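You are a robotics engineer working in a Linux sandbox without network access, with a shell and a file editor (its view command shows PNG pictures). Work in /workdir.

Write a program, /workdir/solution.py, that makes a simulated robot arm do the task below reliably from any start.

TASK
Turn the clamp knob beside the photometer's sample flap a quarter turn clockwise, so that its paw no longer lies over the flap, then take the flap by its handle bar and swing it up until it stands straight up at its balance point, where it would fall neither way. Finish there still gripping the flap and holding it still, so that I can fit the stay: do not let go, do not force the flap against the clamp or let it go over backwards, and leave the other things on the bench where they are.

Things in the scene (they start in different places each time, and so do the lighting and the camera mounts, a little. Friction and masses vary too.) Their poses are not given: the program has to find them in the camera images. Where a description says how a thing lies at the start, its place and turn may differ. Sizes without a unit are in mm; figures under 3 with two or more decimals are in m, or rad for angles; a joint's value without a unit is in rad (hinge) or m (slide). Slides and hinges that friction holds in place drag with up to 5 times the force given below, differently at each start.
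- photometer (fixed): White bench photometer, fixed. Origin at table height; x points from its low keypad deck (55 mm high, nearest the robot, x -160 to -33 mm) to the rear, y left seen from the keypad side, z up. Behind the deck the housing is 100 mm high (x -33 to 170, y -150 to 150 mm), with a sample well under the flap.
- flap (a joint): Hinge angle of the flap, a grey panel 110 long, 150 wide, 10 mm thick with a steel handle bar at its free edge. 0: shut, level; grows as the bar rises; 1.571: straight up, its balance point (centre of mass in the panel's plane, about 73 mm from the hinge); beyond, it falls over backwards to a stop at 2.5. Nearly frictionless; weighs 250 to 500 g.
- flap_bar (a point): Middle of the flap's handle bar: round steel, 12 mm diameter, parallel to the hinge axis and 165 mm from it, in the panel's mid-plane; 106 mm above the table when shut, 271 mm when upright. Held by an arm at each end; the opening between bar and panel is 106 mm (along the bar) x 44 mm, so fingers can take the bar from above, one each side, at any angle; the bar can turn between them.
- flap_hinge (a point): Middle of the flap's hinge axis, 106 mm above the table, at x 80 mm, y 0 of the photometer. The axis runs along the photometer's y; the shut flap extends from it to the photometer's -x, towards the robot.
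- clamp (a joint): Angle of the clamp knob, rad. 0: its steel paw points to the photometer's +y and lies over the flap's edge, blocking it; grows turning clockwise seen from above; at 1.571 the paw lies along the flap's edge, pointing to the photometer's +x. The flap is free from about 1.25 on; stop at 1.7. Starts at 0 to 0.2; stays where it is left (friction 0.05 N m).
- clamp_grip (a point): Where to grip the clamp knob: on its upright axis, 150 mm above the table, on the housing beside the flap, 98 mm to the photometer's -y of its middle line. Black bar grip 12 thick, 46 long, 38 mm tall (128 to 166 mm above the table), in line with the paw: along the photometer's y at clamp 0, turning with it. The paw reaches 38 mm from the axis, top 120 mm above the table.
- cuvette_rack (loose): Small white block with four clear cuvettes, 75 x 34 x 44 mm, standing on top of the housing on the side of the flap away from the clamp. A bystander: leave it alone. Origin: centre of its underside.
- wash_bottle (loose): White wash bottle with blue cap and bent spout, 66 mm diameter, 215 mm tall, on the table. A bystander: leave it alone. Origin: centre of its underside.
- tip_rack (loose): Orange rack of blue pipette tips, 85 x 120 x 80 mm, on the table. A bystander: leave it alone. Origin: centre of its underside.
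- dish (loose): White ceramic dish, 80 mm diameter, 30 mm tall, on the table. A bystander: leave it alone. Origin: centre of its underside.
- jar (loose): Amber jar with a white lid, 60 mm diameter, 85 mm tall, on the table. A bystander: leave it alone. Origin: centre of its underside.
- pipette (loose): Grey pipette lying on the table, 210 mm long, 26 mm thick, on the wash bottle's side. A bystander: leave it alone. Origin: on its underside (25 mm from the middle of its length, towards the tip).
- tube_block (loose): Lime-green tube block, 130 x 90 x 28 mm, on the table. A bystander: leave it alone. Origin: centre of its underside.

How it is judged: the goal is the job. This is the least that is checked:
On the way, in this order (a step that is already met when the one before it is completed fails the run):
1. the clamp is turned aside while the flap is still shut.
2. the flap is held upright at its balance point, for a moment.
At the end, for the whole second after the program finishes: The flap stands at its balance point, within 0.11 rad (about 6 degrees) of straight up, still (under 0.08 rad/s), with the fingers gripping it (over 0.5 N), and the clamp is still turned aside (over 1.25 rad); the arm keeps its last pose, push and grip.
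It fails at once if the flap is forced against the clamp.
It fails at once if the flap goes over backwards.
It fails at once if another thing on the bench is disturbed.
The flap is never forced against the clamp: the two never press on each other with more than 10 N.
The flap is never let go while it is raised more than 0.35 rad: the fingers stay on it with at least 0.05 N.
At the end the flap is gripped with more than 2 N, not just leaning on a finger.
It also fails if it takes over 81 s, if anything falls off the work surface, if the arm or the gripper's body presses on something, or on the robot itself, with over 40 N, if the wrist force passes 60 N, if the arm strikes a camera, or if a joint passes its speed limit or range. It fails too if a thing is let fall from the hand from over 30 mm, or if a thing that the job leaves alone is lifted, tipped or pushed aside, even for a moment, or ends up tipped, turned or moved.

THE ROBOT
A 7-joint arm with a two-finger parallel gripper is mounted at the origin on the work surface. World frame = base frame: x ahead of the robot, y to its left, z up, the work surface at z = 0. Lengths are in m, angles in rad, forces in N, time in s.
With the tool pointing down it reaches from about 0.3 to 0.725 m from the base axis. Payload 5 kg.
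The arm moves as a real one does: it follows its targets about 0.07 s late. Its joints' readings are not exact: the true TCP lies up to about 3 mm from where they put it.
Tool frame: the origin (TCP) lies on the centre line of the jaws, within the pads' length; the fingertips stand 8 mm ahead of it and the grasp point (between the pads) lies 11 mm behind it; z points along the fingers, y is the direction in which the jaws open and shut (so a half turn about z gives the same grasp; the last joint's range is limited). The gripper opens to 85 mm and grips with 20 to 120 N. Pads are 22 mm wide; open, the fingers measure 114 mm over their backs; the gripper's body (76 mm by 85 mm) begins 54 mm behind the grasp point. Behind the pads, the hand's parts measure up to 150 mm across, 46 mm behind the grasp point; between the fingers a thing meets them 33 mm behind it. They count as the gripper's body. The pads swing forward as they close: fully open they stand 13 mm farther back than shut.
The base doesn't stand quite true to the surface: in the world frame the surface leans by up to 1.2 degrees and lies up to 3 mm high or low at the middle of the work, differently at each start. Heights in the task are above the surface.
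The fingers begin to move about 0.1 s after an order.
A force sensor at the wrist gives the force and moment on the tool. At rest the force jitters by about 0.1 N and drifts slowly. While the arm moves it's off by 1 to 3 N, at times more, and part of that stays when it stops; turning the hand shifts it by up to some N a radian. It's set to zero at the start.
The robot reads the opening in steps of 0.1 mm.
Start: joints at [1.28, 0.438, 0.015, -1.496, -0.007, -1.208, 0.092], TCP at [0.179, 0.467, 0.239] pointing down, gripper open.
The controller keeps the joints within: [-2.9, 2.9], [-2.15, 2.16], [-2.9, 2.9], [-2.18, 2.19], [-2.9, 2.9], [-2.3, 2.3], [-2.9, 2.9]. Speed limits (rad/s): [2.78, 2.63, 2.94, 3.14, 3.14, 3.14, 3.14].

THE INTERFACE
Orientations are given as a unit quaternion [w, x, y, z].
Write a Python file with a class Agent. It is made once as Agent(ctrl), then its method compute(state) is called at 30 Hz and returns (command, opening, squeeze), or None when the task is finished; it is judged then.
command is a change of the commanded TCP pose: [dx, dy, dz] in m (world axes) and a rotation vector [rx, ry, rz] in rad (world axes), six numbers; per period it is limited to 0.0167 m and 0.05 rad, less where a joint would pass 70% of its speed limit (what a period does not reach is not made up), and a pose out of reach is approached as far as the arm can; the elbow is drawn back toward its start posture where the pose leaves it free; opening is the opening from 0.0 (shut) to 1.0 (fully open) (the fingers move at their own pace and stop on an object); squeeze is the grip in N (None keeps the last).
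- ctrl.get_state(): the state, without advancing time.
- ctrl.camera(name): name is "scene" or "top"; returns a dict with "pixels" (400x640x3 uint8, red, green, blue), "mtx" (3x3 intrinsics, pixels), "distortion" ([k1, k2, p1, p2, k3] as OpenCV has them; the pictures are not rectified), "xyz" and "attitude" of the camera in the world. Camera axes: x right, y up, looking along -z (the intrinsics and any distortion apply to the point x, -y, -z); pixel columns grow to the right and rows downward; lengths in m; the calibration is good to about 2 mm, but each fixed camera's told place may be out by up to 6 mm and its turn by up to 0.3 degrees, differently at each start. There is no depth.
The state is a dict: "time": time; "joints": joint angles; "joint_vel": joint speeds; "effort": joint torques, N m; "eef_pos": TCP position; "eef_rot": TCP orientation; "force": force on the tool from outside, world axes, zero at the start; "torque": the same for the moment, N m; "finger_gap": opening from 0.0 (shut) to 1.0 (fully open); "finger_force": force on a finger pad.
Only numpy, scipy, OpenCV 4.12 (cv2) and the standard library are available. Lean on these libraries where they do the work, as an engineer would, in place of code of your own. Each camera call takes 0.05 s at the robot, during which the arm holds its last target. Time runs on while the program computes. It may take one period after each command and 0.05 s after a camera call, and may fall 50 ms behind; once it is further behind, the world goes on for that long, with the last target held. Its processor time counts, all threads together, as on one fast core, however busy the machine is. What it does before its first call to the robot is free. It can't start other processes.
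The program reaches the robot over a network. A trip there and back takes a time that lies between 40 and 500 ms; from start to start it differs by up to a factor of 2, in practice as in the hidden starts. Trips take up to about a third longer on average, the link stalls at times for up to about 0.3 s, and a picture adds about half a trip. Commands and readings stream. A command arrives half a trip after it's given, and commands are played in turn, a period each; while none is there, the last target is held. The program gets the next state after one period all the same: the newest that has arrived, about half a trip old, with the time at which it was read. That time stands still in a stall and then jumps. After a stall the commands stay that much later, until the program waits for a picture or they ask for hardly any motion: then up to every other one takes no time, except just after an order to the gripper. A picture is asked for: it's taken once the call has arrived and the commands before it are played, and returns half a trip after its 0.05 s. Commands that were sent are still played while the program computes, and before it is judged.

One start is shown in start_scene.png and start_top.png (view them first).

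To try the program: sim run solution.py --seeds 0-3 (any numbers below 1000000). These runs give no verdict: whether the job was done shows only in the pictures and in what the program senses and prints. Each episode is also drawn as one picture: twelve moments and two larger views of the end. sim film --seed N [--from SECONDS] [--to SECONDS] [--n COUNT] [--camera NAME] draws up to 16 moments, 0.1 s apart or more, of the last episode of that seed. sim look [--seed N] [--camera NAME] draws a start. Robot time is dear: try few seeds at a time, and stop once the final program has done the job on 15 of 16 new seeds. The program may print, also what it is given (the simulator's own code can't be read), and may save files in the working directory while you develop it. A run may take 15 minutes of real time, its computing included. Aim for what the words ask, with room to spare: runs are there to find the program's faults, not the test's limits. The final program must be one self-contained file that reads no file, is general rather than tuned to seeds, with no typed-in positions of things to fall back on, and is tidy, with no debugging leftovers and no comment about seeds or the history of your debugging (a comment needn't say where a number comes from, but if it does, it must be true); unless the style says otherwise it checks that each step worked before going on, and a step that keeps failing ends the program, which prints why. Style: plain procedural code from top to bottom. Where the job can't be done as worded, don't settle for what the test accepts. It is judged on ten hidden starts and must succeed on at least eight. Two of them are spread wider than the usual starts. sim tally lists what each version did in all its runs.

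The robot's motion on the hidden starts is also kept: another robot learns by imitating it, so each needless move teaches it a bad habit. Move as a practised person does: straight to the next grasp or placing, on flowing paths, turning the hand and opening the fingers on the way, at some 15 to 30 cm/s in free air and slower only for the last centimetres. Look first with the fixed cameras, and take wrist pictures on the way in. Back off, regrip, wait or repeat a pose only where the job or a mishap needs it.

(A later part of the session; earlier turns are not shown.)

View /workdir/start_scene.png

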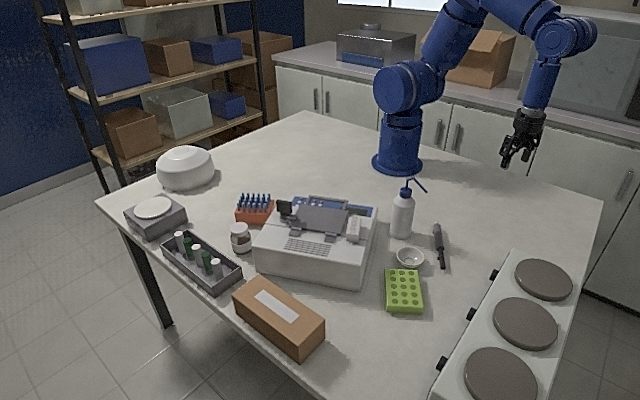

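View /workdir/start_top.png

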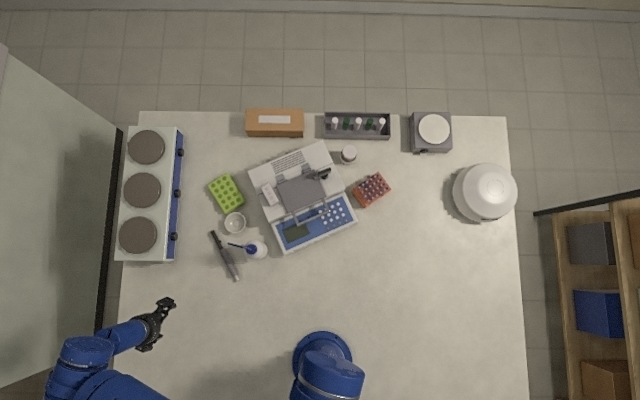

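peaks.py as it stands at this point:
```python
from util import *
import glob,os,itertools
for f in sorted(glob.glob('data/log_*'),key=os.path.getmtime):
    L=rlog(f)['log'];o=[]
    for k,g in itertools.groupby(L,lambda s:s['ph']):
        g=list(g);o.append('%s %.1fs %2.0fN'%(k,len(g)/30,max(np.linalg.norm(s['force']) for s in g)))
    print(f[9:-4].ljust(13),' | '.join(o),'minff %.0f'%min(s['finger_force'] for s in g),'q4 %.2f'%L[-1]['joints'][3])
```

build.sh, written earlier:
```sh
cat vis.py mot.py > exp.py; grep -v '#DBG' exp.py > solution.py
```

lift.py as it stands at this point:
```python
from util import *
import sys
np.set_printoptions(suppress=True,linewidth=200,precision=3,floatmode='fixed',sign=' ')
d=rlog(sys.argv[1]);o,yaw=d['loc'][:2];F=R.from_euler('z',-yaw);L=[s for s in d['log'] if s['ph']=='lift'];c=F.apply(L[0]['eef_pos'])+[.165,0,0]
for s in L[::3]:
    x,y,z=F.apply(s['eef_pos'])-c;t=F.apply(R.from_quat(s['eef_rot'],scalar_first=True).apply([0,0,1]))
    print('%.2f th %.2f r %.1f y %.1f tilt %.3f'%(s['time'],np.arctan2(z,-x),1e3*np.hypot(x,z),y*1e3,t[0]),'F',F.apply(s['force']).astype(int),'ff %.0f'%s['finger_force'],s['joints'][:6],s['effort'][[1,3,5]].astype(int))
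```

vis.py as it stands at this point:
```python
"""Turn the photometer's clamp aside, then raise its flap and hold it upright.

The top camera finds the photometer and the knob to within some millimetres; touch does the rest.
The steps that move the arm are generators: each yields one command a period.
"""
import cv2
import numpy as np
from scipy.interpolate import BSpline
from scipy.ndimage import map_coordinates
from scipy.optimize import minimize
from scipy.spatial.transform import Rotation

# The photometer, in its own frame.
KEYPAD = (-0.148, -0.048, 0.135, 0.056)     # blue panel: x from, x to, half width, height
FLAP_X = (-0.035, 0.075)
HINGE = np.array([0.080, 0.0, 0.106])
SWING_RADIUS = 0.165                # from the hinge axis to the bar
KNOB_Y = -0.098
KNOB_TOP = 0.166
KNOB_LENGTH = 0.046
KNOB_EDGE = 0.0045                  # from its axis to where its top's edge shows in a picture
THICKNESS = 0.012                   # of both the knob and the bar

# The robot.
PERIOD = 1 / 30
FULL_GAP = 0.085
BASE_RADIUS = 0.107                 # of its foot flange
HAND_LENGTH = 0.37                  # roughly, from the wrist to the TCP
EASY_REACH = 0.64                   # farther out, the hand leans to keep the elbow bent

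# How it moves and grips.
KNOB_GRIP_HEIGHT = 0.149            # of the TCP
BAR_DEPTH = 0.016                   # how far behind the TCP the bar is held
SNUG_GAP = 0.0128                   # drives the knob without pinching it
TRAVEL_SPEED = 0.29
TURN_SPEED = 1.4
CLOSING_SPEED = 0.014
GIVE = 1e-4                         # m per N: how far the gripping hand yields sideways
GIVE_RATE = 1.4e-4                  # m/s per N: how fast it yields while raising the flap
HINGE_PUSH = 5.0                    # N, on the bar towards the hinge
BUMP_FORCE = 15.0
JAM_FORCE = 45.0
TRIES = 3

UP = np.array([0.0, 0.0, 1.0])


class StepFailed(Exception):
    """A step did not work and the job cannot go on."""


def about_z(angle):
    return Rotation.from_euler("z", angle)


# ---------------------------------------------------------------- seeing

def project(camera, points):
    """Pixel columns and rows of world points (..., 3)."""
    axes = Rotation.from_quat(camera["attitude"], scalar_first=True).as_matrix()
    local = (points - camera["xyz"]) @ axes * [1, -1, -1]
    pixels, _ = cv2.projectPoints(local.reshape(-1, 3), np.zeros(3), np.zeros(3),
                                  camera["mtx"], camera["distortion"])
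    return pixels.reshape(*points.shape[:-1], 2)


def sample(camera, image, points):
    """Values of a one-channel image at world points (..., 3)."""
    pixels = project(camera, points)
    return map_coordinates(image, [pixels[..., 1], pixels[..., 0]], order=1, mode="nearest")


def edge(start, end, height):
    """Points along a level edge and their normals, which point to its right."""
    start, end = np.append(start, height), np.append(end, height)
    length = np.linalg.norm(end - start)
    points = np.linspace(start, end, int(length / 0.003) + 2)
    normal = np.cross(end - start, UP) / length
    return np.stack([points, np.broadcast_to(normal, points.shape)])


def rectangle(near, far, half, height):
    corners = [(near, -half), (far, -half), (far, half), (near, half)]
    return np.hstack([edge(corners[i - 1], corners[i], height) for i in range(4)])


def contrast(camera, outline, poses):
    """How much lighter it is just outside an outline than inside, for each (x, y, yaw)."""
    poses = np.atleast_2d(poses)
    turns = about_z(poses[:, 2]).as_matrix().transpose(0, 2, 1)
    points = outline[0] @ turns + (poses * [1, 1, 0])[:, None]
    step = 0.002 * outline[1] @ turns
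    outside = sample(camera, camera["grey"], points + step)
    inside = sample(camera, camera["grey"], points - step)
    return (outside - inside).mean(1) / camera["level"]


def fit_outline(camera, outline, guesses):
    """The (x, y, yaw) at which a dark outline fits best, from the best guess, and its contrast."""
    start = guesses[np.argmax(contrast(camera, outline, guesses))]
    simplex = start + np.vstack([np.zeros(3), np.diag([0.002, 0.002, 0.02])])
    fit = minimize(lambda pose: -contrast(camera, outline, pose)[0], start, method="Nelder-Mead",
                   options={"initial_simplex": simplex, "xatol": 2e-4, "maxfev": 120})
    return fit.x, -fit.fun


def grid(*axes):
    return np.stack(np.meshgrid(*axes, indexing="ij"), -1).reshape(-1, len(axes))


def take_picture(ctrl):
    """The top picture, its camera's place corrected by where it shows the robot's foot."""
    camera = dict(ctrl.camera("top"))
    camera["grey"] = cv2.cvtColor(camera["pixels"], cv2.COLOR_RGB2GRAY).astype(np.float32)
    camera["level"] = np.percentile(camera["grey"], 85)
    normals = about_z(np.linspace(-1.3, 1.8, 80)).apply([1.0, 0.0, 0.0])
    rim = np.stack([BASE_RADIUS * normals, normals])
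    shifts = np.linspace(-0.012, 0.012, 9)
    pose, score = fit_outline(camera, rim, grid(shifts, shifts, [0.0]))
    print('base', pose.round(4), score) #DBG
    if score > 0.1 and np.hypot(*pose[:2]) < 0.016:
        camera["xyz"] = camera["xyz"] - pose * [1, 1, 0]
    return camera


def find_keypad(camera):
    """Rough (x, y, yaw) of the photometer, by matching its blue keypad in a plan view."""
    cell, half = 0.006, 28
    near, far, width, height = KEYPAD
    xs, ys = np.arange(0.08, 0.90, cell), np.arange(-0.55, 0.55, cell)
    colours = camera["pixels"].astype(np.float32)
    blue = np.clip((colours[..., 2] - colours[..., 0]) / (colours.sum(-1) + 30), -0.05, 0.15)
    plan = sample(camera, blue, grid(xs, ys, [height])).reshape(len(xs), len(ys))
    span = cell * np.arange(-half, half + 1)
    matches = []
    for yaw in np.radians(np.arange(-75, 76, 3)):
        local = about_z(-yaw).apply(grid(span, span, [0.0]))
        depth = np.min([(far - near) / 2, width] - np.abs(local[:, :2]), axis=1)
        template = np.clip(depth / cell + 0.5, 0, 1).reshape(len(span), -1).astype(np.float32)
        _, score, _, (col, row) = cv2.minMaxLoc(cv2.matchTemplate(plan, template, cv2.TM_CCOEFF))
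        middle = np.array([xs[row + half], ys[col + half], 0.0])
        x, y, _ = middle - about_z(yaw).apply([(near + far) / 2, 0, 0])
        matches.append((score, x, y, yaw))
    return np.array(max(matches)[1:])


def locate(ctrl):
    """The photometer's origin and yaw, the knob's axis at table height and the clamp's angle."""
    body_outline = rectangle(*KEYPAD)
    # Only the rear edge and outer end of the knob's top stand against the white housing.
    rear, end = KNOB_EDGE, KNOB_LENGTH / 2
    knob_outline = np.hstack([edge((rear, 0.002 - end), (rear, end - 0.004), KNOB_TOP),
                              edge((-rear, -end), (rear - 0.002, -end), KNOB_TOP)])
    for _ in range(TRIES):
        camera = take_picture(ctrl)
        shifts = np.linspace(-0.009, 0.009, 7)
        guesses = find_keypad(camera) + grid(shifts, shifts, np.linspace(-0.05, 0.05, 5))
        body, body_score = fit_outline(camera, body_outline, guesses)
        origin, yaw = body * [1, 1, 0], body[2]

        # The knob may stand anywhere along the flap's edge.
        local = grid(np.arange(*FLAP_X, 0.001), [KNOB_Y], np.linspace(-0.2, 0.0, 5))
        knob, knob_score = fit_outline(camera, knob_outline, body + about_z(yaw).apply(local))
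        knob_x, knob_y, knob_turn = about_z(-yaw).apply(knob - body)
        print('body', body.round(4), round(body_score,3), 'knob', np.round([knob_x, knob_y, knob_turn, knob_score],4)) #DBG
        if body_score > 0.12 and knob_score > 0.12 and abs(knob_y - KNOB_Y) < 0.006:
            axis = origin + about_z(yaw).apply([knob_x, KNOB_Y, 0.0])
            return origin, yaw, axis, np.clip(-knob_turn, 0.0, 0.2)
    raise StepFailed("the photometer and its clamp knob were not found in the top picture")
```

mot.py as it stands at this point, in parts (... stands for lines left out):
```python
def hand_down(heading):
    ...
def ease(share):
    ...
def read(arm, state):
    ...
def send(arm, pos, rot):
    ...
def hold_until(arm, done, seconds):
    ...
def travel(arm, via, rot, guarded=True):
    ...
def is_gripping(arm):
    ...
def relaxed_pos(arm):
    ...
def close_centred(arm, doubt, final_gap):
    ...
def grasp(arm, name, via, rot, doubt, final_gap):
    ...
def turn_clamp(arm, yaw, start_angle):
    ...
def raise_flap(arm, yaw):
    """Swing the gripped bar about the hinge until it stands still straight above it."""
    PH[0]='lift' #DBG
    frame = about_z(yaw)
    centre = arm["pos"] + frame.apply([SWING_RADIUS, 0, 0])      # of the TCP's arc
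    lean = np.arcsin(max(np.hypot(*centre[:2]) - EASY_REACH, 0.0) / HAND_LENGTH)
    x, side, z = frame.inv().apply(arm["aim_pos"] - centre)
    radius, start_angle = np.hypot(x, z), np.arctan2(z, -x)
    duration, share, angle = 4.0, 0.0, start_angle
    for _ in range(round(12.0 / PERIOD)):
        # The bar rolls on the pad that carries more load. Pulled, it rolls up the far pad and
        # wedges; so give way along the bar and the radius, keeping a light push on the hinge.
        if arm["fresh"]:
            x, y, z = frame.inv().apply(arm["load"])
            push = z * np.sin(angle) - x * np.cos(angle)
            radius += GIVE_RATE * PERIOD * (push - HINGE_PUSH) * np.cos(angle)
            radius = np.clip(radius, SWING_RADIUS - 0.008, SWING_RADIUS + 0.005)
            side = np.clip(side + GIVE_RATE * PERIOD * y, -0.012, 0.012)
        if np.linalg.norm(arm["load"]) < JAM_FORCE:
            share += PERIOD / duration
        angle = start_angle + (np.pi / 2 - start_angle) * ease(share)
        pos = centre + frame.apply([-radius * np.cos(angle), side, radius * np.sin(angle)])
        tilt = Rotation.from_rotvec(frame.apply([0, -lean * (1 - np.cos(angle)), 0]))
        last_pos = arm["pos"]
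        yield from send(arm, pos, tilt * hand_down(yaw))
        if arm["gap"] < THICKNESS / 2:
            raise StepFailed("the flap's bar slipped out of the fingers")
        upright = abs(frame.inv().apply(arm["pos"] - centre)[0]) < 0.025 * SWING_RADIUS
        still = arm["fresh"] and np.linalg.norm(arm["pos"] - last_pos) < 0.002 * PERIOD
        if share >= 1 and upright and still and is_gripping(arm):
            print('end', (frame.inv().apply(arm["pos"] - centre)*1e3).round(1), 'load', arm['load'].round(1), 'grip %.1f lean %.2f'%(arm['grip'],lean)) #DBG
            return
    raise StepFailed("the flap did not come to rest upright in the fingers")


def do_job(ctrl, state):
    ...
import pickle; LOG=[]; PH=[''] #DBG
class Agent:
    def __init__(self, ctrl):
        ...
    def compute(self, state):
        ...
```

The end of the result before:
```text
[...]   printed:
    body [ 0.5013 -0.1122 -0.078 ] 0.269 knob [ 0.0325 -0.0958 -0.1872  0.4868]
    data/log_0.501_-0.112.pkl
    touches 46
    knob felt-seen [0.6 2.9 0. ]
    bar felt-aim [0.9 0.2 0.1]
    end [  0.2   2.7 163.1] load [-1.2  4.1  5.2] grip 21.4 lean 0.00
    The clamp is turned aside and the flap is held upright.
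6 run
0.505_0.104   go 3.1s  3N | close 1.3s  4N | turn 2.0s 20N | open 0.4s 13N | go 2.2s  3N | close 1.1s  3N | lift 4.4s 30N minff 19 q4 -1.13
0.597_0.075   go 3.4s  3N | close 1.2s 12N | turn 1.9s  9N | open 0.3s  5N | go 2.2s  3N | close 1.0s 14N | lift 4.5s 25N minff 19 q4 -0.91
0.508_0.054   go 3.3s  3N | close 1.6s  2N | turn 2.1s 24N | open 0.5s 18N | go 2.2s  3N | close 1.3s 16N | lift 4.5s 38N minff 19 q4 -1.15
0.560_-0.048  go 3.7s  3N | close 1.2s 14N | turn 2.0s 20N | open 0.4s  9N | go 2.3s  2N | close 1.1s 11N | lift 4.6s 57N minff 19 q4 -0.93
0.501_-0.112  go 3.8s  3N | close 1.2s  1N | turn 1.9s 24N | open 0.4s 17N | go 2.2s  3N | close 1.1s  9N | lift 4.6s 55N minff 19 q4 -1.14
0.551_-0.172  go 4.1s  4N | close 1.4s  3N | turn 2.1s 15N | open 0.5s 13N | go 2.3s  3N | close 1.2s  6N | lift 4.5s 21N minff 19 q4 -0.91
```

```bash
cd /workdir; sed -i "s/^    print('%.2f th/    cx,cy,cz=F.apply(s['cp'])-c\n    print('cmd %.2f %.1f |'%(np.arctan2(cz,-cx),1e3*np.hypot(cx,cz)),'%.2f th/; s/s\['joints'\]\[:6\]/s['joints'][[1,3,5]]/" lift.py; python3 lift.py data/log_0.560*|head -36; python3 lift.py data/log_0.501*|head -36;  python3 lift.py data/log_0.508*|head -36
```

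```text
cmd -0.00 165.9 | 11.10 th 0.00 r 165.0 y 0.0 tilt -0.000 F [-8  1  7] ff 20 [ 0.570 -1.787 -0.786] [-16  30   2]
cmd 0.00 165.9 | 11.20 th -0.00 r 165.0 y -0.0 tilt -0.000 F [-9  1  6] ff 20 [ 0.571 -1.786 -0.786] [-16  30   1]
cmd 0.01 166.0 | 11.30 th 0.00 r 165.1 y 0.0 tilt 0.000 F [-2  0  4] ff 20 [ 0.572 -1.785 -0.786] [-23  25   2]
cmd 0.03 165.8 | 11.40 th 0.00 r 165.2 y 0.0 tilt 0.001 F [ 8  0 -2] ff 20 [ 0.572 -1.784 -0.785] [-24  24   2]
cmd 0.05 165.7 | 11.50 th 0.00 r 165.1 y 0.0 tilt 0.002 F [ 1 -1 -2] ff 20 [ 0.572 -1.783 -0.786] [-37  27   0]
cmd 0.08 165.6 | 11.60 th 0.01 r 165.0 y 0.1 tilt 0.002 F [ 0 -1 -2] ff 20 [ 0.572 -1.782 -0.786] [-66  31  -5]
cmd 0.10 165.5 | 11.69 th 0.01 r 165.1 y 0.1 tilt -0.000 F [ 5 -1 -2] ff 20 [ 0.572 -1.778 -0.792] [-106   26   -6]
cmd 0.14 165.4 | 11.80 th 0.03 r 165.1 y 0.0 tilt -0.003 F [ 4 -2 -3] ff 20 [ 0.569 -1.772 -0.804] [-109   25   -6]
cmd 0.18 165.2 | 11.90 th 0.06 r 165.1 y 0.0 tilt -0.002 F [ 4 -1 -3] ff 20 [ 0.563 -1.767 -0.815] [-103   27   -6]
cmd 0.22 165.1 | 12.00 th 0.09 r 165.0 y 0.0 tilt -0.002 F [ 4 -2 -3] ff 20 [ 0.555 -1.760 -0.829] [-102   27   -6]
cmd 0.26 164.9 | 12.10 th 0.13 r 164.9 y -0.0 tilt -0.002 F [ 4 -1 -3] ff 20 [ 0.547 -1.751 -0.845] [-100   28   -6]
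cmd 0.31 164.8 | 12.20 th 0.17 r 164.7 y -0.0 tilt -0.001 F [ 5 -1 -3] ff 20 [ 0.539 -1.741 -0.863] [-97  28  -6]
cmd 0.35 164.6 | 12.30 th 0.21 r 164.5 y -0.1 tilt -0.001 F [ 4 -1 -4] ff 20 [ 0.531 -1.730 -0.882] [-95  29  -6]
cmd 0.41 164.5 | 12.40 th 0.25 r 164.3 y -0.1 tilt -0.000 F [ 4 -1 -3] ff 20 [ 0.523 -1.716 -0.903] [-94  29  -6]
cmd 0.46 164.3 | 12.50 th 0.30 r 164.1 y -0.1 tilt 0.000 F [ 7 -3 -5] ff 20 [ 0.517 -1.700 -0.925] [-94  30  -7]
cmd 0.51 164.2 | 12.60 th 0.35 r 163.8 y -0.1 tilt 0.001 F [ 8 -6 -6] ff 20 [ 0.511 -1.682 -0.947] [-93  30  -7]
cmd 0.57 164.0 | 12.69 th 0.40 r 163.5 y -0.1 tilt 0.002 F [ 8 -7 -7] ff 21 [ 0.507 -1.664 -0.969] [-93  30  -8]
cmd 0.63 163.8 | 12.80 th 0.46 r 163.1 y -0.1 tilt 0.003 F [ 12 -12 -10] ff 21 [ 0.503 -1.640 -0.996] [-92  29  -9]
cmd 0.69 163.5 | 12.90 th 0.52 r 162.7 y -0.2 tilt 0.005 F [ 16  -6 -13] ff 21 [ 0.501 -1.615 -1.021] [-92  29 -10]
cmd 0.75 163.2 | 12.99 th 0.57 r 162.3 y -0.4 tilt 0.007 F [ 19   0 -17] ff 21 [ 0.501 -1.590 -1.044] [-90  28 -11]
cmd 0.80 162.9 | 13.10 th 0.64 r 161.8 y -0.2 tilt 0.011 F [ 27  -8 -25] ff 22 [ 0.501 -1.559 -1.071] [-68  29 -14]
cmd 0.82 162.4 | 13.20 th 0.72 r 161.4 y -0.2 tilt 0.018 F [ 39  -7 -40] ff 22 [ 0.501 -1.528 -1.094] [-35  28 -17]
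cmd 0.82 161.8 | 13.30 th 0.78 r 162.9 y 0.3 tilt 0.021 F [ 29  -6 -35] ff 20 [ 0.502 -1.497 -1.122] [-11  30 -15]
cmd 0.84 161.3 | 13.40 th 0.84 r 163.9 y 0.5 tilt 0.020 F [ 26  -4 -33] ff 19 [ 0.508 -1.464 -1.151] [-22  26 -13]
cmd 0.90 161.0 | 13.50 th 0.86 r 163.7 y 0.4 tilt 0.017 F [  8  -2 -13] ff 20 [ 0.514 -1.446 -1.166] [-42  15  -7]
cmd 0.96 160.8 | 13.60 th 0.86 r 163.7 y 0.4 tilt 0.014 F [  6   0 -11] ff 20 [ 0.515 -1.446 -1.167] [-26  19  -6]
cmd 1.02 160.7 | 13.70 th 0.86 r 164.0 y 0.4 tilt 0.013 F [ 20  -1 -30] ff 20 [ 0.516 -1.441 -1.172] [  2  59 -13]
cmd 1.07 160.4 | 13.80 th 0.92 r 164.1 y 0.4 tilt 0.013 F [ 15  -2 -24] ff 20 [ 0.525 -1.408 -1.196] [-17  37 -10]
cmd 1.13 160.2 | 13.90 th 0.98 r 164.2 y 0.3 tilt 0.013 F [  8  -2 -16] ff 20 [ 0.537 -1.369 -1.225] [-23  33  -8]
cmd 1.18 160.0 | 14.00 th 1.03 r 164.5 y 0.2 tilt 0.011 F [  4   0 -15] ff 20 [ 0.549 -1.333 -1.251] [-20  38  -7]
cmd 1.23 159.9 | 14.10 th 1.08 r 164.7 y 0.2 tilt 0.010 F [  2  -1 -10] ff 20 [ 0.562 -1.297 -1.275] [-19  37  -6]
cmd 1.28 159.9 | 14.20 th 1.14 r 164.9 y 0.1 tilt 0.009 F [ 0  0 -5] ff 20 [ 0.575 -1.260 -1.299] [-19  37  -5]
cmd 1.33 159.8 | 14.30 th 1.19 r 165.1 y 0.1 tilt 0.009 F [-1  0 -2] ff 21 [ 0.590 -1.224 -1.322] [-18  36  -4]
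cmd 1.37 159.8 | 14.40 th 1.24 r 165.4 y 0.0 tilt 0.009 F [-3  0  0] ff 21 [ 0.605 -1.189 -1.343] [-18  35  -4]
cmd 1.41 159.8 | 14.50 th 1.28 r 165.6 y -0.0 tilt 0.009 F [-3  0  3] ff 21 [ 0.620 -1.154 -1.363] [-18  34  -3]
cmd 1.44 159.8 | 14.60 th 1.33 r 165.9 y -0.1 tilt 0.010 F [-3  0  6] ff 21 [ 0.635 -1.120 -1.382] [-18  33  -3]
cmd -0.00 165.7 | 10.96 th 0.00 r 165.0 y 0.0 tilt 0.001 F [-4  2  6] ff 20 [ 0.506 -1.920 -0.714] [-11  27   0]
cmd 0.00 165.7 | 11.06 th 0.00 r 165.0 y 0.0 tilt 0.001 F [-5  1  4] ff 20 [ 0.506 -1.919 -0.714] [-11  29   0]
cmd 0.01 165.7 | 11.16 th -0.00 r 165.0 y 0.0 tilt 0.002 F [-4  1  5] ff 20 [ 0.507 -1.918 -0.714] [-16  27   0]
cmd 0.03 165.7 | 11.25 th 0.00 r 165.0 y 0.1 tilt 0.002 F [-3  0 -1] ff 20 [ 0.508 -1.917 -0.714] [-15  28  -1]
cmd 0.05 165.7 | 11.35 th 0.00 r 165.0 y 0.0 tilt 0.002 F [-3  0 -1] ff 20 [ 0.508 -1.916 -0.715] [-31  30  -4]
cmd 0.08 165.6 | 11.46 th 0.01 r 165.1 y 0.1 tilt 0.000 F [ 0  0 -1] ff 20 [ 0.508 -1.912 -0.722] [-69  26  -5]
cmd 0.10 165.5 | 11.56 th 0.02 r 165.2 y 0.1 tilt -0.003 F [ 4 -1 -2] ff 20 [ 0.507 -1.907 -0.730] [-111   23   -6]
cmd 0.14 165.4 | 11.66 th 0.04 r 165.2 y 0.1 tilt -0.003 F [ 4 -1 -3] ff 20 [ 0.502 -1.902 -0.741] [-100   24   -6]
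cmd 0.18 165.3 | 11.76 th 0.07 r 165.1 y 0.1 tilt -0.002 F [ 4  0 -3] ff 20 [ 0.494 -1.897 -0.754] [-90  25  -6]
cmd 0.22 165.1 | 11.86 th 0.10 r 165.0 y 0.2 tilt -0.002 F [ 4  0 -2] ff 20 [ 0.485 -1.890 -0.769] [-92  26  -6]
cmd 0.26 165.0 | 11.95 th 0.14 r 164.9 y 0.2 tilt -0.002 F [ 5  0 -3] ff 20 [ 0.477 -1.882 -0.785] [-94  26  -6]
cmd 0.31 164.8 | 12.06 th 0.18 r 164.8 y 0.3 tilt -0.001 F [ 4  0 -3] ff 20 [ 0.467 -1.870 -0.805] [-91  27  -6]
cmd 0.36 164.7 | 12.16 th 0.22 r 164.6 y 0.3 tilt -0.001 F [ 4  0 -4] ff 20 [ 0.459 -1.858 -0.826] [-88  27  -6]
cmd 0.41 164.5 | 12.26 th 0.27 r 164.4 y 0.4 tilt -0.001 F [ 4  0 -4] ff 20 [ 0.450 -1.844 -0.848] [-88  28  -6]
cmd 0.46 164.4 | 12.35 th 0.31 r 164.2 y 0.5 tilt -0.001 F [ 5  0 -4] ff 20 [ 0.444 -1.830 -0.869] [-88  28  -6]
cmd 0.51 164.2 | 12.46 th 0.36 r 163.9 y 0.5 tilt -0.000 F [ 6  2 -5] ff 20 [ 0.436 -1.810 -0.895] [-86  29  -7]
cmd 0.57 164.1 | 12.56 th 0.42 r 163.6 y 0.5 tilt 0.001 F [ 8  5 -7] ff 20 [ 0.431 -1.790 -0.920] [-85  29  -7]
cmd 0.63 163.8 | 12.66 th 0.47 r 163.3 y 0.4 tilt 0.002 F [ 13  10 -10] ff 21 [ 0.426 -1.768 -0.946] [-85  29  -8]
cmd 0.69 163.6 | 12.75 th 0.53 r 162.9 y 0.4 tilt 0.003 F [ 16  15 -13] ff 21 [ 0.424 -1.746 -0.969] [-85  28  -9]
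cmd 0.75 163.3 | 12.86 th 0.59 r 162.6 y 0.5 tilt 0.005 F [ 18  12 -16] ff 21 [ 0.422 -1.718 -0.997] [-85  28 -11]
cmd 0.80 163.0 | 12.96 th 0.65 r 162.1 y 1.1 tilt 0.007 F [ 21  -2 -20] ff 21 [ 0.422 -1.690 -1.023] [-73  28 -12]
cmd 0.86 162.6 | 13.06 th 0.72 r 161.6 y 1.3 tilt 0.013 F [ 30  -5 -31] ff 22 [ 0.422 -1.660 -1.046] [-46  27 -15]
cmd 0.88 162.1 | 13.16 th 0.80 r 161.7 y 1.5 tilt 0.020 F [ 34  -7 -40] ff 22 [ 0.423 -1.630 -1.069] [-12  28 -17]
cmd 0.88 161.6 | 13.26 th 0.86 r 163.1 y 2.0 tilt 0.020 F [ 29  -6 -37] ff 20 [ 0.426 -1.598 -1.098] [ -8  31 -15]
cmd 0.88 161.2 | 13.35 th 0.91 r 163.5 y 2.2 tilt 0.018 F [ 23  -4 -33] ff 19 [ 0.433 -1.570 -1.121] [-30  17 -12]
cmd 0.94 160.9 | 13.46 th 0.92 r 163.3 y 2.2 tilt 0.014 F [  8  -1 -15] ff 20 [ 0.438 -1.558 -1.132] [-35  17  -7]
cmd 1.00 160.7 | 13.56 th 0.92 r 163.3 y 2.2 tilt 0.013 F [  8  -1 -13] ff 20 [ 0.438 -1.558 -1.133] [-21  19  -7]
cmd 1.05 160.5 | 13.66 th 0.92 r 163.5 y 2.2 tilt 0.011 F [ 19  -1 -31] ff 20 [ 0.439 -1.555 -1.136] [  8  58 -12]
cmd 1.11 160.3 | 13.76 th 0.97 r 163.6 y 2.2 tilt 0.012 F [ 17   0 -29] ff 20 [ 0.447 -1.526 -1.157] [-11  38 -11]
cmd 1.16 160.0 | 13.86 th 1.03 r 163.8 y 2.3 tilt 0.011 F [  9   0 -18] ff 20 [ 0.459 -1.489 -1.183] [-19  32  -8]
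cmd 1.21 159.9 | 13.96 th 1.08 r 163.9 y 2.3 tilt 0.009 F [  6   1 -15] ff 20 [ 0.471 -1.456 -1.207] [-16  36  -7]
cmd 1.26 159.8 | 14.06 th 1.13 r 164.1 y 2.4 tilt 0.007 F [  3   2 -10] ff 20 [ 0.483 -1.424 -1.228] [-14  36  -6]
cmd 1.31 159.8 | 14.16 th 1.18 r 164.3 y 2.4 tilt 0.007 F [ 0  3 -7] ff 20 [ 0.495 -1.391 -1.249] [-14  36  -5]
cmd 1.35 159.7 | 14.26 th 1.23 r 164.5 y 2.5 tilt 0.006 F [-1  3 -3] ff 20 [ 0.508 -1.360 -1.268] [-14  35  -4]
cmd 1.39 159.7 | 14.36 th 1.28 r 164.7 y 2.5 tilt 0.006 F [-1  5  1] ff 21 [ 0.522 -1.329 -1.286] [-9 35 -4]
cmd 1.43 159.7 | 14.46 th 1.32 r 164.5 y 2.5 tilt 0.006 F [-3  4  6] ff 21 [ 0.536 -1.300 -1.302] [-14  33  -3]
cmd 0.00 166.2 | 11.54 th 0.00 r 165.0 y 0.0 tilt 0.001 F [-11   6  15] ff 22 [ 0.507 -1.917 -0.717] [-15  29  -1]
cmd 0.01 166.3 | 11.63 th 0.00 r 165.0 y 0.0 tilt 0.001 F [-10   4   9] ff 21 [ 0.508 -1.916 -0.717] [-10  30  -1]
cmd 0.02 166.4 | 11.74 th 0.00 r 165.0 y 0.0 tilt 0.001 F [-9  4  8] ff 21 [ 0.509 -1.914 -0.717] [-12  30  -1]
cmd 0.03 166.4 | 11.84 th 0.00 r 165.0 y 0.0 tilt 0.002 F [-11   4   7] ff 21 [ 0.510 -1.913 -0.717] [-8 32 -2]
cmd 0.05 166.5 | 11.93 th 0.00 r 165.1 y 0.0 tilt 0.002 F [-3  3  6] ff 21 [ 0.510 -1.912 -0.718] [-19  24   0]
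cmd 0.08 166.4 | 12.04 th 0.00 r 165.1 y 0.1 tilt 0.002 F [ 0  0 -2] ff 20 [ 0.511 -1.912 -0.718] [-22  25  -2]
cmd 0.11 166.4 | 12.14 th 0.00 r 165.1 y 0.1 tilt 0.003 F [ 3  0 -2] ff 20 [ 0.510 -1.911 -0.718] [-44  28  -5]
cmd 0.14 166.3 | 12.24 th 0.01 r 165.2 y 0.1 tilt 0.001 F [ 6  0 -2] ff 20 [ 0.510 -1.907 -0.724] [-85  23  -7]
cmd 0.18 166.1 | 12.33 th 0.02 r 165.2 y 0.2 tilt -0.001 F [ 8 -2 -2] ff 20 [ 0.510 -1.903 -0.731] [-105   21   -7]
cmd 0.22 165.9 | 12.43 th 0.04 r 165.3 y 0.2 tilt -0.002 F [ 8 -3 -3] ff 20 [ 0.505 -1.898 -0.741] [-99  22  -8]
cmd 0.26 165.7 | 12.54 th 0.07 r 165.2 y 0.2 tilt -0.002 F [ 8 -3 -4] ff 20 [ 0.498 -1.892 -0.755] [-94  23  -7]
cmd 0.31 165.5 | 12.64 th 0.10 r 165.1 y 0.2 tilt -0.002 F [ 7 -2 -4] ff 20 [ 0.490 -1.885 -0.770] [-92  24  -7]
cmd 0.36 165.3 | 12.74 th 0.13 r 165.0 y 0.2 tilt -0.003 F [ 6 -2 -4] ff 20 [ 0.482 -1.876 -0.787] [-92  25  -7]
cmd 0.41 165.2 | 12.83 th 0.17 r 164.9 y 0.2 tilt -0.003 F [ 7 -3 -4] ff 20 [ 0.474 -1.867 -0.804] [-92  26  -7]
cmd 0.46 165.0 | 12.93 th 0.21 r 164.8 y 0.1 tilt -0.003 F [ 5 -3 -4] ff 20 [ 0.466 -1.855 -0.825] [-91  27  -7]
cmd 0.52 164.9 | 13.04 th 0.26 r 164.6 y 0.2 tilt -0.004 F [ 5 -3 -5] ff 20 [ 0.457 -1.840 -0.849] [-90  28  -6]
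cmd 0.57 164.7 | 13.14 th 0.30 r 164.5 y 0.2 tilt -0.004 F [ 4 -3 -5] ff 20 [ 0.449 -1.824 -0.873] [-88  29  -6]
cmd 0.63 164.6 | 13.24 th 0.36 r 164.4 y 0.2 tilt -0.004 F [ 5 -1 -5] ff 20 [ 0.442 -1.807 -0.898] [-90  30  -6]
cmd 0.69 164.4 | 13.34 th 0.41 r 164.3 y 0.1 tilt -0.003 F [ 6  5 -6] ff 21 [ 0.434 -1.787 -0.924] [-84  30  -7]
cmd 0.75 164.3 | 13.44 th 0.47 r 164.0 y -0.1 tilt -0.001 F [13 13 -9] ff 21 [ 0.429 -1.765 -0.950] [-82  30  -8]
cmd 0.81 164.1 | 13.53 th 0.52 r 163.8 y -0.3 tilt 0.000 F [ 17  20 -13] ff 22 [ 0.426 -1.743 -0.973] [-85  30  -8]
cmd 0.86 163.8 | 13.64 th 0.58 r 163.6 y -0.3 tilt 0.001 F [ 12  10 -11] ff 22 [ 0.424 -1.716 -1.002] [-87  31  -8]
cmd 0.92 163.6 | 13.74 th 0.64 r 163.6 y -0.1 tilt 0.001 F [ 11   3 -13] ff 22 [ 0.424 -1.689 -1.029] [-80  32  -8]
cmd 0.98 163.4 | 13.83 th 0.70 r 163.7 y -0.2 tilt 0.002 F [ 10   4 -13] ff 22 [ 0.424 -1.663 -1.053] [-61  32  -8]
cmd 1.04 163.2 | 13.94 th 0.77 r 163.9 y -0.1 tilt 0.007 F [ 15   1 -18] ff 22 [ 0.424 -1.631 -1.080] [-25  32 -10]
cmd 1.09 163.0 | 14.04 th 0.85 r 164.2 y -0.0 tilt 0.014 F [ 22   0 -27] ff 21 [ 0.425 -1.601 -1.103] [ -2  32 -12]
cmd 1.15 162.8 | 14.14 th 0.91 r 164.5 y 0.1 tilt 0.015 F [ 21  -3 -29] ff 21 [ 0.431 -1.569 -1.127] [-10  33 -12]
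cmd 1.20 162.5 | 14.23 th 0.96 r 164.7 y 0.2 tilt 0.013 F [ 16  -6 -27] ff 20 [ 0.439 -1.541 -1.150] [-17  34 -11]
cmd 1.25 162.4 | 14.33 th 1.01 r 164.9 y 0.3 tilt 0.010 F [ 12  -8 -25] ff 20 [ 0.449 -1.509 -1.174] [-18  35 -10]
cmd 1.30 162.2 | 14.44 th 1.07 r 165.1 y 0.4 tilt 0.009 F [ 10 -13 -21] ff 20 [ 0.460 -1.474 -1.199] [-17  35  -9]
cmd 1.34 162.1 | 14.54 th 1.12 r 165.4 y 0.4 tilt 0.008 F [  7 -12 -18] ff 20 [ 0.472 -1.442 -1.221] [-16  35  -8]
cmd 1.38 162.1 | 14.64 th 1.17 r 165.5 y 0.4 tilt 0.007 F [  4 -10 -13] ff 20 [ 0.484 -1.410 -1.241] [-16  36  -7]
cmd 1.42 162.0 | 14.74 th 1.22 r 165.7 y 0.4 tilt 0.006 F [ 0 -9 -7] ff 20 [ 0.496 -1.379 -1.261] [-15  35  -5]
cmd 1.45 162.0 | 14.84 th 1.27 r 165.9 y 0.4 tilt 0.005 F [ 0 -7 -2] ff 21 [ 0.509 -1.349 -1.279] [-14  34  -5]
cmd 1.49 162.0 | 14.93 th 1.31 r 166.1 y 0.4 tilt 0.005 F [-2 -5  2] ff 21 [ 0.521 -1.322 -1.294] [-14  33  -4]
cmd 1.51 162.0 | 15.04 th 1.36 r 166.3 y 0.4 tilt 0.005 F [-3 -4  7] ff 21 [ 0.535 -1.292 -1.311] [-13  32  -3]
```

```bash
cd /workdir; python3 - <<'E'
s=open('vis.py').read()
s=s.replace("GIVE_RATE = 1.4e-4","GIVE_RATE = 2.0e-4").replace("HINGE_PUSH = 5.0                    # N, on the bar towards the hinge\n","HINGE_PUSH = 9.0                    # N, on the bar towards the hinge\nHINGE_NUDGE = 0.0025                # the shift that sets that push up\n")
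open('vis.py','w').write(s)
s=open('mot.py').read()
s=s.replace("        pos = centre + frame.apply([-radius * np.cos(angle), side, radius * np.sin(angle)])","        reach = radius - HINGE_NUDGE * ease(share / 0.15)\n        pos = centre + frame.apply([-reach * np.cos(angle), side, reach * np.sin(angle)])").replace("side + GIVE_RATE * PERIOD * y","side + GIVE_RATE * PERIOD * y / 2")
open('mot.py','w').write(s)
E
sh build.sh; rm data/log_*; sim run exp.py --seeds 6-9 | grep -v 'drawn\|base'; python3 peaks.py; python3 lift.py data/log_0.560*|cut -c1-80;python3 lift.py data/log_0.551*|cut -c1-80
```

```text
seed 6: ran (16.94 s, 0.12 s of it while the program computed)
  peaks (forces smoothed over 0.04 s; joint_speed as a share of its limit): {'wrist_N': 32.75, 'joint_speed': 0.37}
  printed:
    body [ 0.5602 -0.0482 -0.0705] 0.219 knob [ 0.0459 -0.0984 -0.0398  0.3789]
    data/log_0.560_-0.048.pkl
    touches 52
    knob felt-seen [-0.7 -2.7  0. ]
    bar felt-aim [-0.4  0.3  0.2]
    end [  1.4  -0.7 166.2] load [-1.6 -6.3  1.1] grip 19.7 lean 0.00
    The clamp is turned aside and the flap is held upright.
seed 7: stopped at 12.82 s: the force at the wrist passed 60 N (12.82 s, 0.12 s of it while the program computed)
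  peaks (forces smoothed over 0.04 s; joint_speed as a share of its limit): {'wrist_N': 60.3, 'joint_speed': 0.37}
  printed:
    body [0.5969 0.0746 0.1336] 0.254 knob [ 0.0072 -0.1003 -0.111   0.4559]
    data/log_0.597_0.075.pkl
    touches 53
    knob felt-seen [ 3.5 -2.6  0. ]
    bar felt-aim [-0.7  0.3  0. ]
seed 8: ran (18.0 s, 0.07 s of it while the program computed)
  peaks (forces smoothed over 0.04 s; joint_speed as a share of its limit): {'wrist_N': 47.13, 'joint_speed': 0.39}
  printed:
    body [ 0.5505 -0.172  -0.0367] 0.259 knob [ 0.0448 -0.0958 -0.0539  0.4691]
    data/log_0.551_-0.172.pkl
    touches 63
    knob felt-seen [0.5 1.9 0. ]
    bar felt-aim [1.  0.4 0.6]
    end [  0.8   1.  165.4] load [-1.4 -5.5  1.2] grip 19.9 lean 0.04
    The clamp is turned aside and the flap is held upright.
seed 9: ran (16.74 s, 0.08 s of it while the program computed)
  peaks (forces smoothed over 0.04 s; joint_speed as a share of its limit): {'wrist_N': 37.02, 'joint_speed': 0.37}
  printed:
    body [ 0.5013 -0.1122 -0.078 ] 0.269 knob [ 0.0325 -0.0958 -0.1872  0.4868]
    data/log_0.501_-0.112.pkl
    touches 46
    knob felt-seen [0.6 2.9 0. ]
    bar felt-aim [0.9 0.2 0.1]
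    end [  0.5   2.  165.9] load [-1.1  5.1 -0.1] grip 19.9 lean 0.00
    The clamp is turned aside and the flap is held upright.
4 run
0.597_0.075   go 3.4s  3N | close 1.2s 12N | turn 1.9s  9N | open 0.3s  5N | go 2.2s  3N | close 1.0s 14N | lift 2.3s 55N minff 19 q4 -1.44
0.501_-0.112  go 3.8s  3N | close 1.2s  1N | turn 1.9s 24N | open 0.4s 17N | go 2.2s  3N | close 1.1s  9N | lift 4.3s 38N minff 19 q4 -1.13
0.560_-0.048  go 3.7s  3N | close 1.2s 14N | turn 2.0s 20N | open 0.4s  9N | go 2.3s  2N | close 1.1s 11N | lift 4.3s 33N minff 19 q4 -0.92
0.551_-0.172  go 4.1s  4N | close 1.4s  3N | turn 2.1s 15N | open 0.5s 13N | go 2.3s  3N | close 1.2s  6N | lift 4.6s 50N minff 19 q4 -0.91
cmd -0.00 165.8 | 11.10 th 0.00 r 165.0 y 0.0 tilt -0.000 F [-8  1  7] ff 20 [ 0
cmd 0.00 165.5 | 11.20 th -0.00 r 165.0 y -0.0 tilt -0.000 F [-9  1  6] ff 20 [ 
cmd 0.01 165.0 | 11.30 th 0.00 r 165.1 y 0.0 tilt 0.000 F [-2  0  4] ff 20 [ 0.5
cmd 0.03 164.1 | 11.40 th 0.00 r 165.1 y 0.0 tilt 0.001 F [ 6  0 -2] ff 20 [ 0.5
cmd 0.05 163.3 | 11.50 th 0.00 r 165.0 y 0.0 tilt 0.002 F [-5  0 -2] ff 20 [ 0.5
cmd 0.08 162.9 | 11.60 th 0.01 r 165.0 y 0.0 tilt 0.001 F [-7  0 -2] ff 20 [ 0.5
cmd 0.10 162.8 | 11.69 th 0.02 r 165.0 y 0.0 tilt -0.002 F [-9  0 -2] ff 20 [ 0.
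cmd 0.14 162.8 | 11.80 th 0.03 r 165.1 y 0.0 tilt -0.006 F [-10   0  -2] ff 20 [
cmd 0.18 162.8 | 11.90 th 0.04 r 165.1 y -0.0 tilt -0.009 F [-10   0  -2] ff 20 
cmd 0.22 162.8 | 12.00 th 0.07 r 165.1 y -0.0 tilt -0.011 F [-11   0  -2] ff 20 
cmd 0.26 162.8 | 12.10 th 0.10 r 165.0 y -0.0 tilt -0.011 F [-12   0  -1] ff 20 
cmd 0.31 162.8 | 12.20 th 0.14 r 165.0 y -0.1 tilt -0.011 F [-13   0   0] ff 20 
cmd 0.35 162.9 | 12.30 th 0.18 r 165.0 y -0.1 tilt -0.012 F [-14   0   0] ff 20 
cmd 0.41 163.0 | 12.40 th 0.22 r 165.0 y -0.1 tilt -0.013 F [-16   0   1] ff 20 
cmd 0.46 163.1 | 12.50 th 0.27 r 165.0 y -0.1 tilt -0.013 F [-18   0   1] ff 20 
cmd 0.51 163.3 | 12.60 th 0.31 r 165.0 y -0.2 tilt -0.014 F [-20  -1   3] ff 20 
cmd 0.57 163.4 | 12.69 th 0.36 r 165.1 y -0.2 tilt -0.015 F [-23  -1   5] ff 21 
cmd 0.63 163.7 | 12.80 th 0.42 r 165.2 y -0.2 tilt -0.015 F [-24  -3   7] ff 21 
cmd 0.69 163.9 | 12.90 th 0.47 r 165.3 y -0.2 tilt -0.015 F [-25  -5   8] ff 21 
cmd 0.75 164.2 | 12.99 th 0.52 r 165.5 y -0.5 tilt -0.015 F [-26   6  11] ff 21 
cmd 0.80 164.4 | 13.10 th 0.58 r 165.6 y -0.3 tilt -0.015 F [-28  -3  15] ff 22 
cmd 0.86 164.7 | 13.20 th 0.65 r 165.9 y -0.4 tilt -0.013 F [-28   0  16] ff 22 
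cmd 0.92 165.0 | 13.30 th 0.72 r 166.2 y -0.4 tilt -0.007 F [-24  -3  16] ff 21 
cmd 0.98 165.2 | 13.40 th 0.80 r 166.6 y -0.4 tilt 0.001 F [-17  -4  13] ff 20 [
cmd 1.04 165.3 | 13.50 th 0.86 r 167.0 y -0.5 tilt 0.003 F [-17  -3  15] ff 20 [
cmd 1.09 165.4 | 13.60 th 0.92 r 167.3 y -0.6 tilt 0.003 F [-19  -2  19] ff 21 [
cmd 1.15 165.6 | 13.70 th 0.98 r 167.5 y -0.6 tilt 0.003 F [-17  -3  19] ff 20 [
cmd 1.20 165.7 | 13.80 th 1.04 r 167.3 y -0.6 tilt 0.006 F [-11  -5  16] ff 20 [
cmd 1.25 165.8 | 13.90 th 1.10 r 167.1 y -0.6 tilt 0.008 F [-8 -6 11] ff 20 [ 0.
cmd 1.29 165.8 | 14.00 th 1.15 r 167.0 y -0.7 tilt 0.008 F [-5 -6  4] ff 19 [ 0.
cmd 1.34 165.8 | 14.10 th 1.20 r 166.9 y -0.7 tilt 0.009 F [-3 -7  2] ff 19 [ 0.
cmd 1.38 165.7 | 14.20 th 1.25 r 166.9 y -0.7 tilt 0.009 F [-3 -6  6] ff 20 [ 0.
cmd 1.42 165.7 | 14.30 th 1.30 r 166.8 y -0.7 tilt 0.009 F [-3 -7  3] ff 20 [ 0.
cmd 1.45 165.7 | 14.40 th 1.35 r 166.8 y -0.7 tilt 0.009 F [-3 -7  1] ff 20 [ 0.
cmd 1.49 165.7 | 14.50 th 1.39 r 166.7 y -0.6 tilt 0.009 F [-1 -7  0] ff 19 [ 0.
cmd 1.51 165.7 | 14.60 th 1.43 r 166.7 y -0.6 tilt 0.010 F [-1 -7  0] ff 19 [ 0.
cmd 1.53 165.7 | 14.70 th 1.46 r 166.6 y -0.6 tilt 0.010 F [-1 -7  2] ff 20 [ 0.
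cmd 1.55 165.7 | 14.80 th 1.49 r 166.6 y -0.6 tilt 0.010 F [-2 -6  0] ff 20 [ 0.
cmd 1.56 165.6 | 14.90 th 1.52 r 166.6 y -0.6 tilt 0.010 F [-2 -6  3] ff 20 [ 0.
cmd 1.57 165.6 | 15.00 th 1.54 r 166.4 y -0.6 tilt 0.010 F [-2 -7  0] ff 20 [ 0.
cmd 1.57 165.6 | 15.10 th 1.56 r 166.3 y -0.6 tilt 0.010 F [-1 -6  0] ff 20 [ 0.
cmd 1.57 165.6 | 15.20 th 1.57 r 166.3 y -0.7 tilt 0.010 F [-1 -6  0] ff 20 [ 0.
cmd 1.57 165.6 | 15.30 th 1.58 r 166.2 y -0.7 tilt 0.010 F [-1 -7  1] ff 20 [ 0.
cmd 1.57 165.6 | 15.40 th 1.58 r 166.2 y -0.7 tilt 0.010 F [-1 -6  1] ff 20 [ 0.
cmd -0.00 164.5 | 11.91 th 0.00 r 165.0 y 0.0 tilt 0.002 F [ 2  0 -1] ff 19 [ 0.
cmd 0.00 164.0 | 12.00 th -0.00 r 165.0 y 0.0 tilt 0.002 F [ 4  0 -1] ff 20 [ 0.
cmd 0.01 163.2 | 12.11 th -0.00 r 165.0 y -0.0 tilt 0.002 F [ 4  0 -1] ff 20 [ 0
cmd 0.03 162.3 | 12.21 th -0.00 r 164.9 y -0.1 tilt 0.002 F [-5  2 -1] ff 20 [ 0
cmd 0.05 161.7 | 12.31 th -0.00 r 164.9 y -0.1 tilt 0.001 F [-7  4  6] ff 21 [ 0
cmd 0.07 161.3 | 12.41 th -0.00 r 164.9 y -0.1 tilt -0.001 F [-8  3  2] ff 21 [ 
cmd 0.10 161.2 | 12.51 th 0.00 r 164.9 y -0.0 tilt -0.002 F [-9  2 -1] ff 21 [ 0
cmd 0.14 161.3 | 12.61 th 0.01 r 164.9 y -0.0 tilt -0.005 F [-11   1  -1] ff 21 
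cmd 0.17 161.3 | 12.71 th 0.02 r 165.0 y 0.0 tilt -0.008 F [-12   1  -1] ff 21 [
cmd 0.21 161.4 | 12.81 th 0.03 r 165.0 y 0.1 tilt -0.011 F [-10   0  -1] ff 21 [
cmd 0.26 161.4 | 12.91 th 0.05 r 165.1 y 0.1 tilt -0.014 F [-10   0  -2] ff 21 [
cmd 0.30 161.4 | 13.01 th 0.08 r 165.0 y 0.1 tilt -0.014 F [-11  -1  -1] ff 21 [
cmd 0.35 161.5 | 13.11 th 0.11 r 165.0 y 0.1 tilt -0.014 F [-12   0  -1] ff 21 [
cmd 0.40 161.5 | 13.21 th 0.15 r 165.0 y 0.1 tilt -0.014 F [-14   0   0] ff 21 [
cmd 0.46 161.6 | 13.31 th 0.19 r 165.0 y 0.1 tilt -0.015 F [-15   1   1] ff 21 [
cmd 0.51 161.8 | 13.41 th 0.23 r 165.0 y 0.1 tilt -0.015 F [-18   1   2] ff 21 [
cmd 0.57 161.9 | 13.51 th 0.28 r 165.1 y 0.0 tilt -0.015 F [-18   3   3] ff 21 [
cmd 0.63 162.1 | 13.61 th 0.33 r 165.2 y -0.1 tilt -0.016 F [-20   8   5] ff 22 
cmd 0.69 162.3 | 13.71 th 0.38 r 165.2 y -0.2 tilt -0.015 F [-21  14   5] ff 22 
cmd 0.74 162.4 | 13.81 th 0.43 r 165.4 y -0.4 tilt -0.015 F [-20  22   7] ff 22 
cmd 0.80 162.6 | 13.91 th 0.48 r 165.5 y -0.5 tilt -0.014 F [-23  25  10] ff 23 
cmd 0.86 162.9 | 14.01 th 0.54 r 165.7 y -0.2 tilt -0.015 F [-29  16  15] ff 24 
cmd 0.92 163.2 | 14.11 th 0.60 r 165.8 y 0.0 tilt -0.014 F [-34  11  19] ff 25 [
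cmd 0.98 163.5 | 14.21 th 0.66 r 166.1 y -0.0 tilt -0.011 F [-35  12  24] ff 25 
cmd 0.98 163.9 | 14.31 th 0.73 r 166.4 y 0.1 tilt -0.005 F [-33  11  27] ff 25 [
cmd 1.02 164.2 | 14.41 th 0.81 r 166.9 y 0.2 tilt 0.004 F [-29   9  26] ff 24 [ 
cmd 1.07 164.5 | 14.51 th 0.88 r 166.9 y 0.2 tilt 0.011 F [-25   5  27] ff 23 [ 
cmd 1.13 164.7 | 14.61 th 0.94 r 166.6 y 0.3 tilt 0.014 F [-20   2  25] ff 22 [ 
cmd 1.16 165.0 | 14.71 th 0.98 r 166.1 y 0.3 tilt 0.018 F [-28   1  41] ff 24 [ 
cmd 1.18 165.3 | 14.81 th 0.98 r 166.5 y 0.4 tilt 0.016 F [-13  -1  15] ff 21 [ 
cmd 1.23 165.3 | 14.91 th 1.03 r 166.8 y 0.5 tilt 0.021 F [-7 -3  6] ff 20 [ 0.5
cmd 1.28 165.3 | 15.01 th 1.10 r 166.5 y 0.6 tilt 0.026 F [-5 -8  8] ff 20 [ 0.5
cmd 1.32 165.3 | 15.11 th 1.16 r 166.2 y 0.7 tilt 0.028 F [-5 -6  9] ff 20 [ 0.5
cmd 1.37 165.3 | 15.21 th 1.19 r 166.2 y 0.7 tilt 0.028 F [-2 -5  0] ff 20 [ 0.6
cmd 1.41 165.3 | 15.31 th 1.24 r 166.6 y 0.8 tilt 0.030 F [-1 -5  0] ff 20 [ 0.6
cmd 1.44 165.2 | 15.41 th 1.29 r 166.5 y 0.9 tilt 0.033 F [-1 -6  1] ff 20 [ 0.6
cmd 1.48 165.2 | 15.51 th 1.33 r 166.2 y 0.9 tilt 0.035 F [-1 -5  3] ff 20 [ 0.6
cmd 1.50 165.2 | 15.61 th 1.38 r 166.1 y 0.9 tilt 0.036 F [-1 -5  2] ff 20 [ 0.6
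cmd 1.53 165.2 | 15.70 th 1.41 r 166.0 y 0.9 tilt 0.038 F [ 0 -6  0] ff 20 [ 0.6
cmd 1.55 165.2 | 15.81 th 1.45 r 165.9 y 1.0 tilt 0.039 F [ 0 -6  0] ff 20 [ 0.6
cmd 1.56 165.2 | 15.91 th 1.48 r 165.9 y 1.0 tilt 0.040 F [ 0 -6  0] ff 20 [ 0.7
cmd 1.57 165.2 | 16.01 th 1.51 r 165.8 y 1.0 tilt 0.041 F [ 0 -6  0] ff 20 [ 0.7
cmd 1.57 165.2 | 16.11 th 1.53 r 165.6 y 1.1 tilt 0.042 F [-1 -6  0] ff 20 [ 0.7
cmd 1.57 165.2 | 16.21 th 1.55 r 165.6 y 1.1 tilt 0.043 F [ 0 -6  0] ff 20 [ 0.7
cmd 1.57 165.2 | 16.31 th 1.56 r 165.5 y 1.1 tilt 0.043 F [ 0 -6  0] ff 20 [ 0.7
cmd 1.57 165.2 | 16.40 th 1.57 r 165.5 y 1.1 tilt 0.044 F [ 0 -6  0] ff 20 [ 0.7
cmd 1.57 165.2 | 16.50 th 1.58 r 165.4 y 1.1 tilt 0.044 F [ 0 -5  1] ff 20 [ 0.7
```

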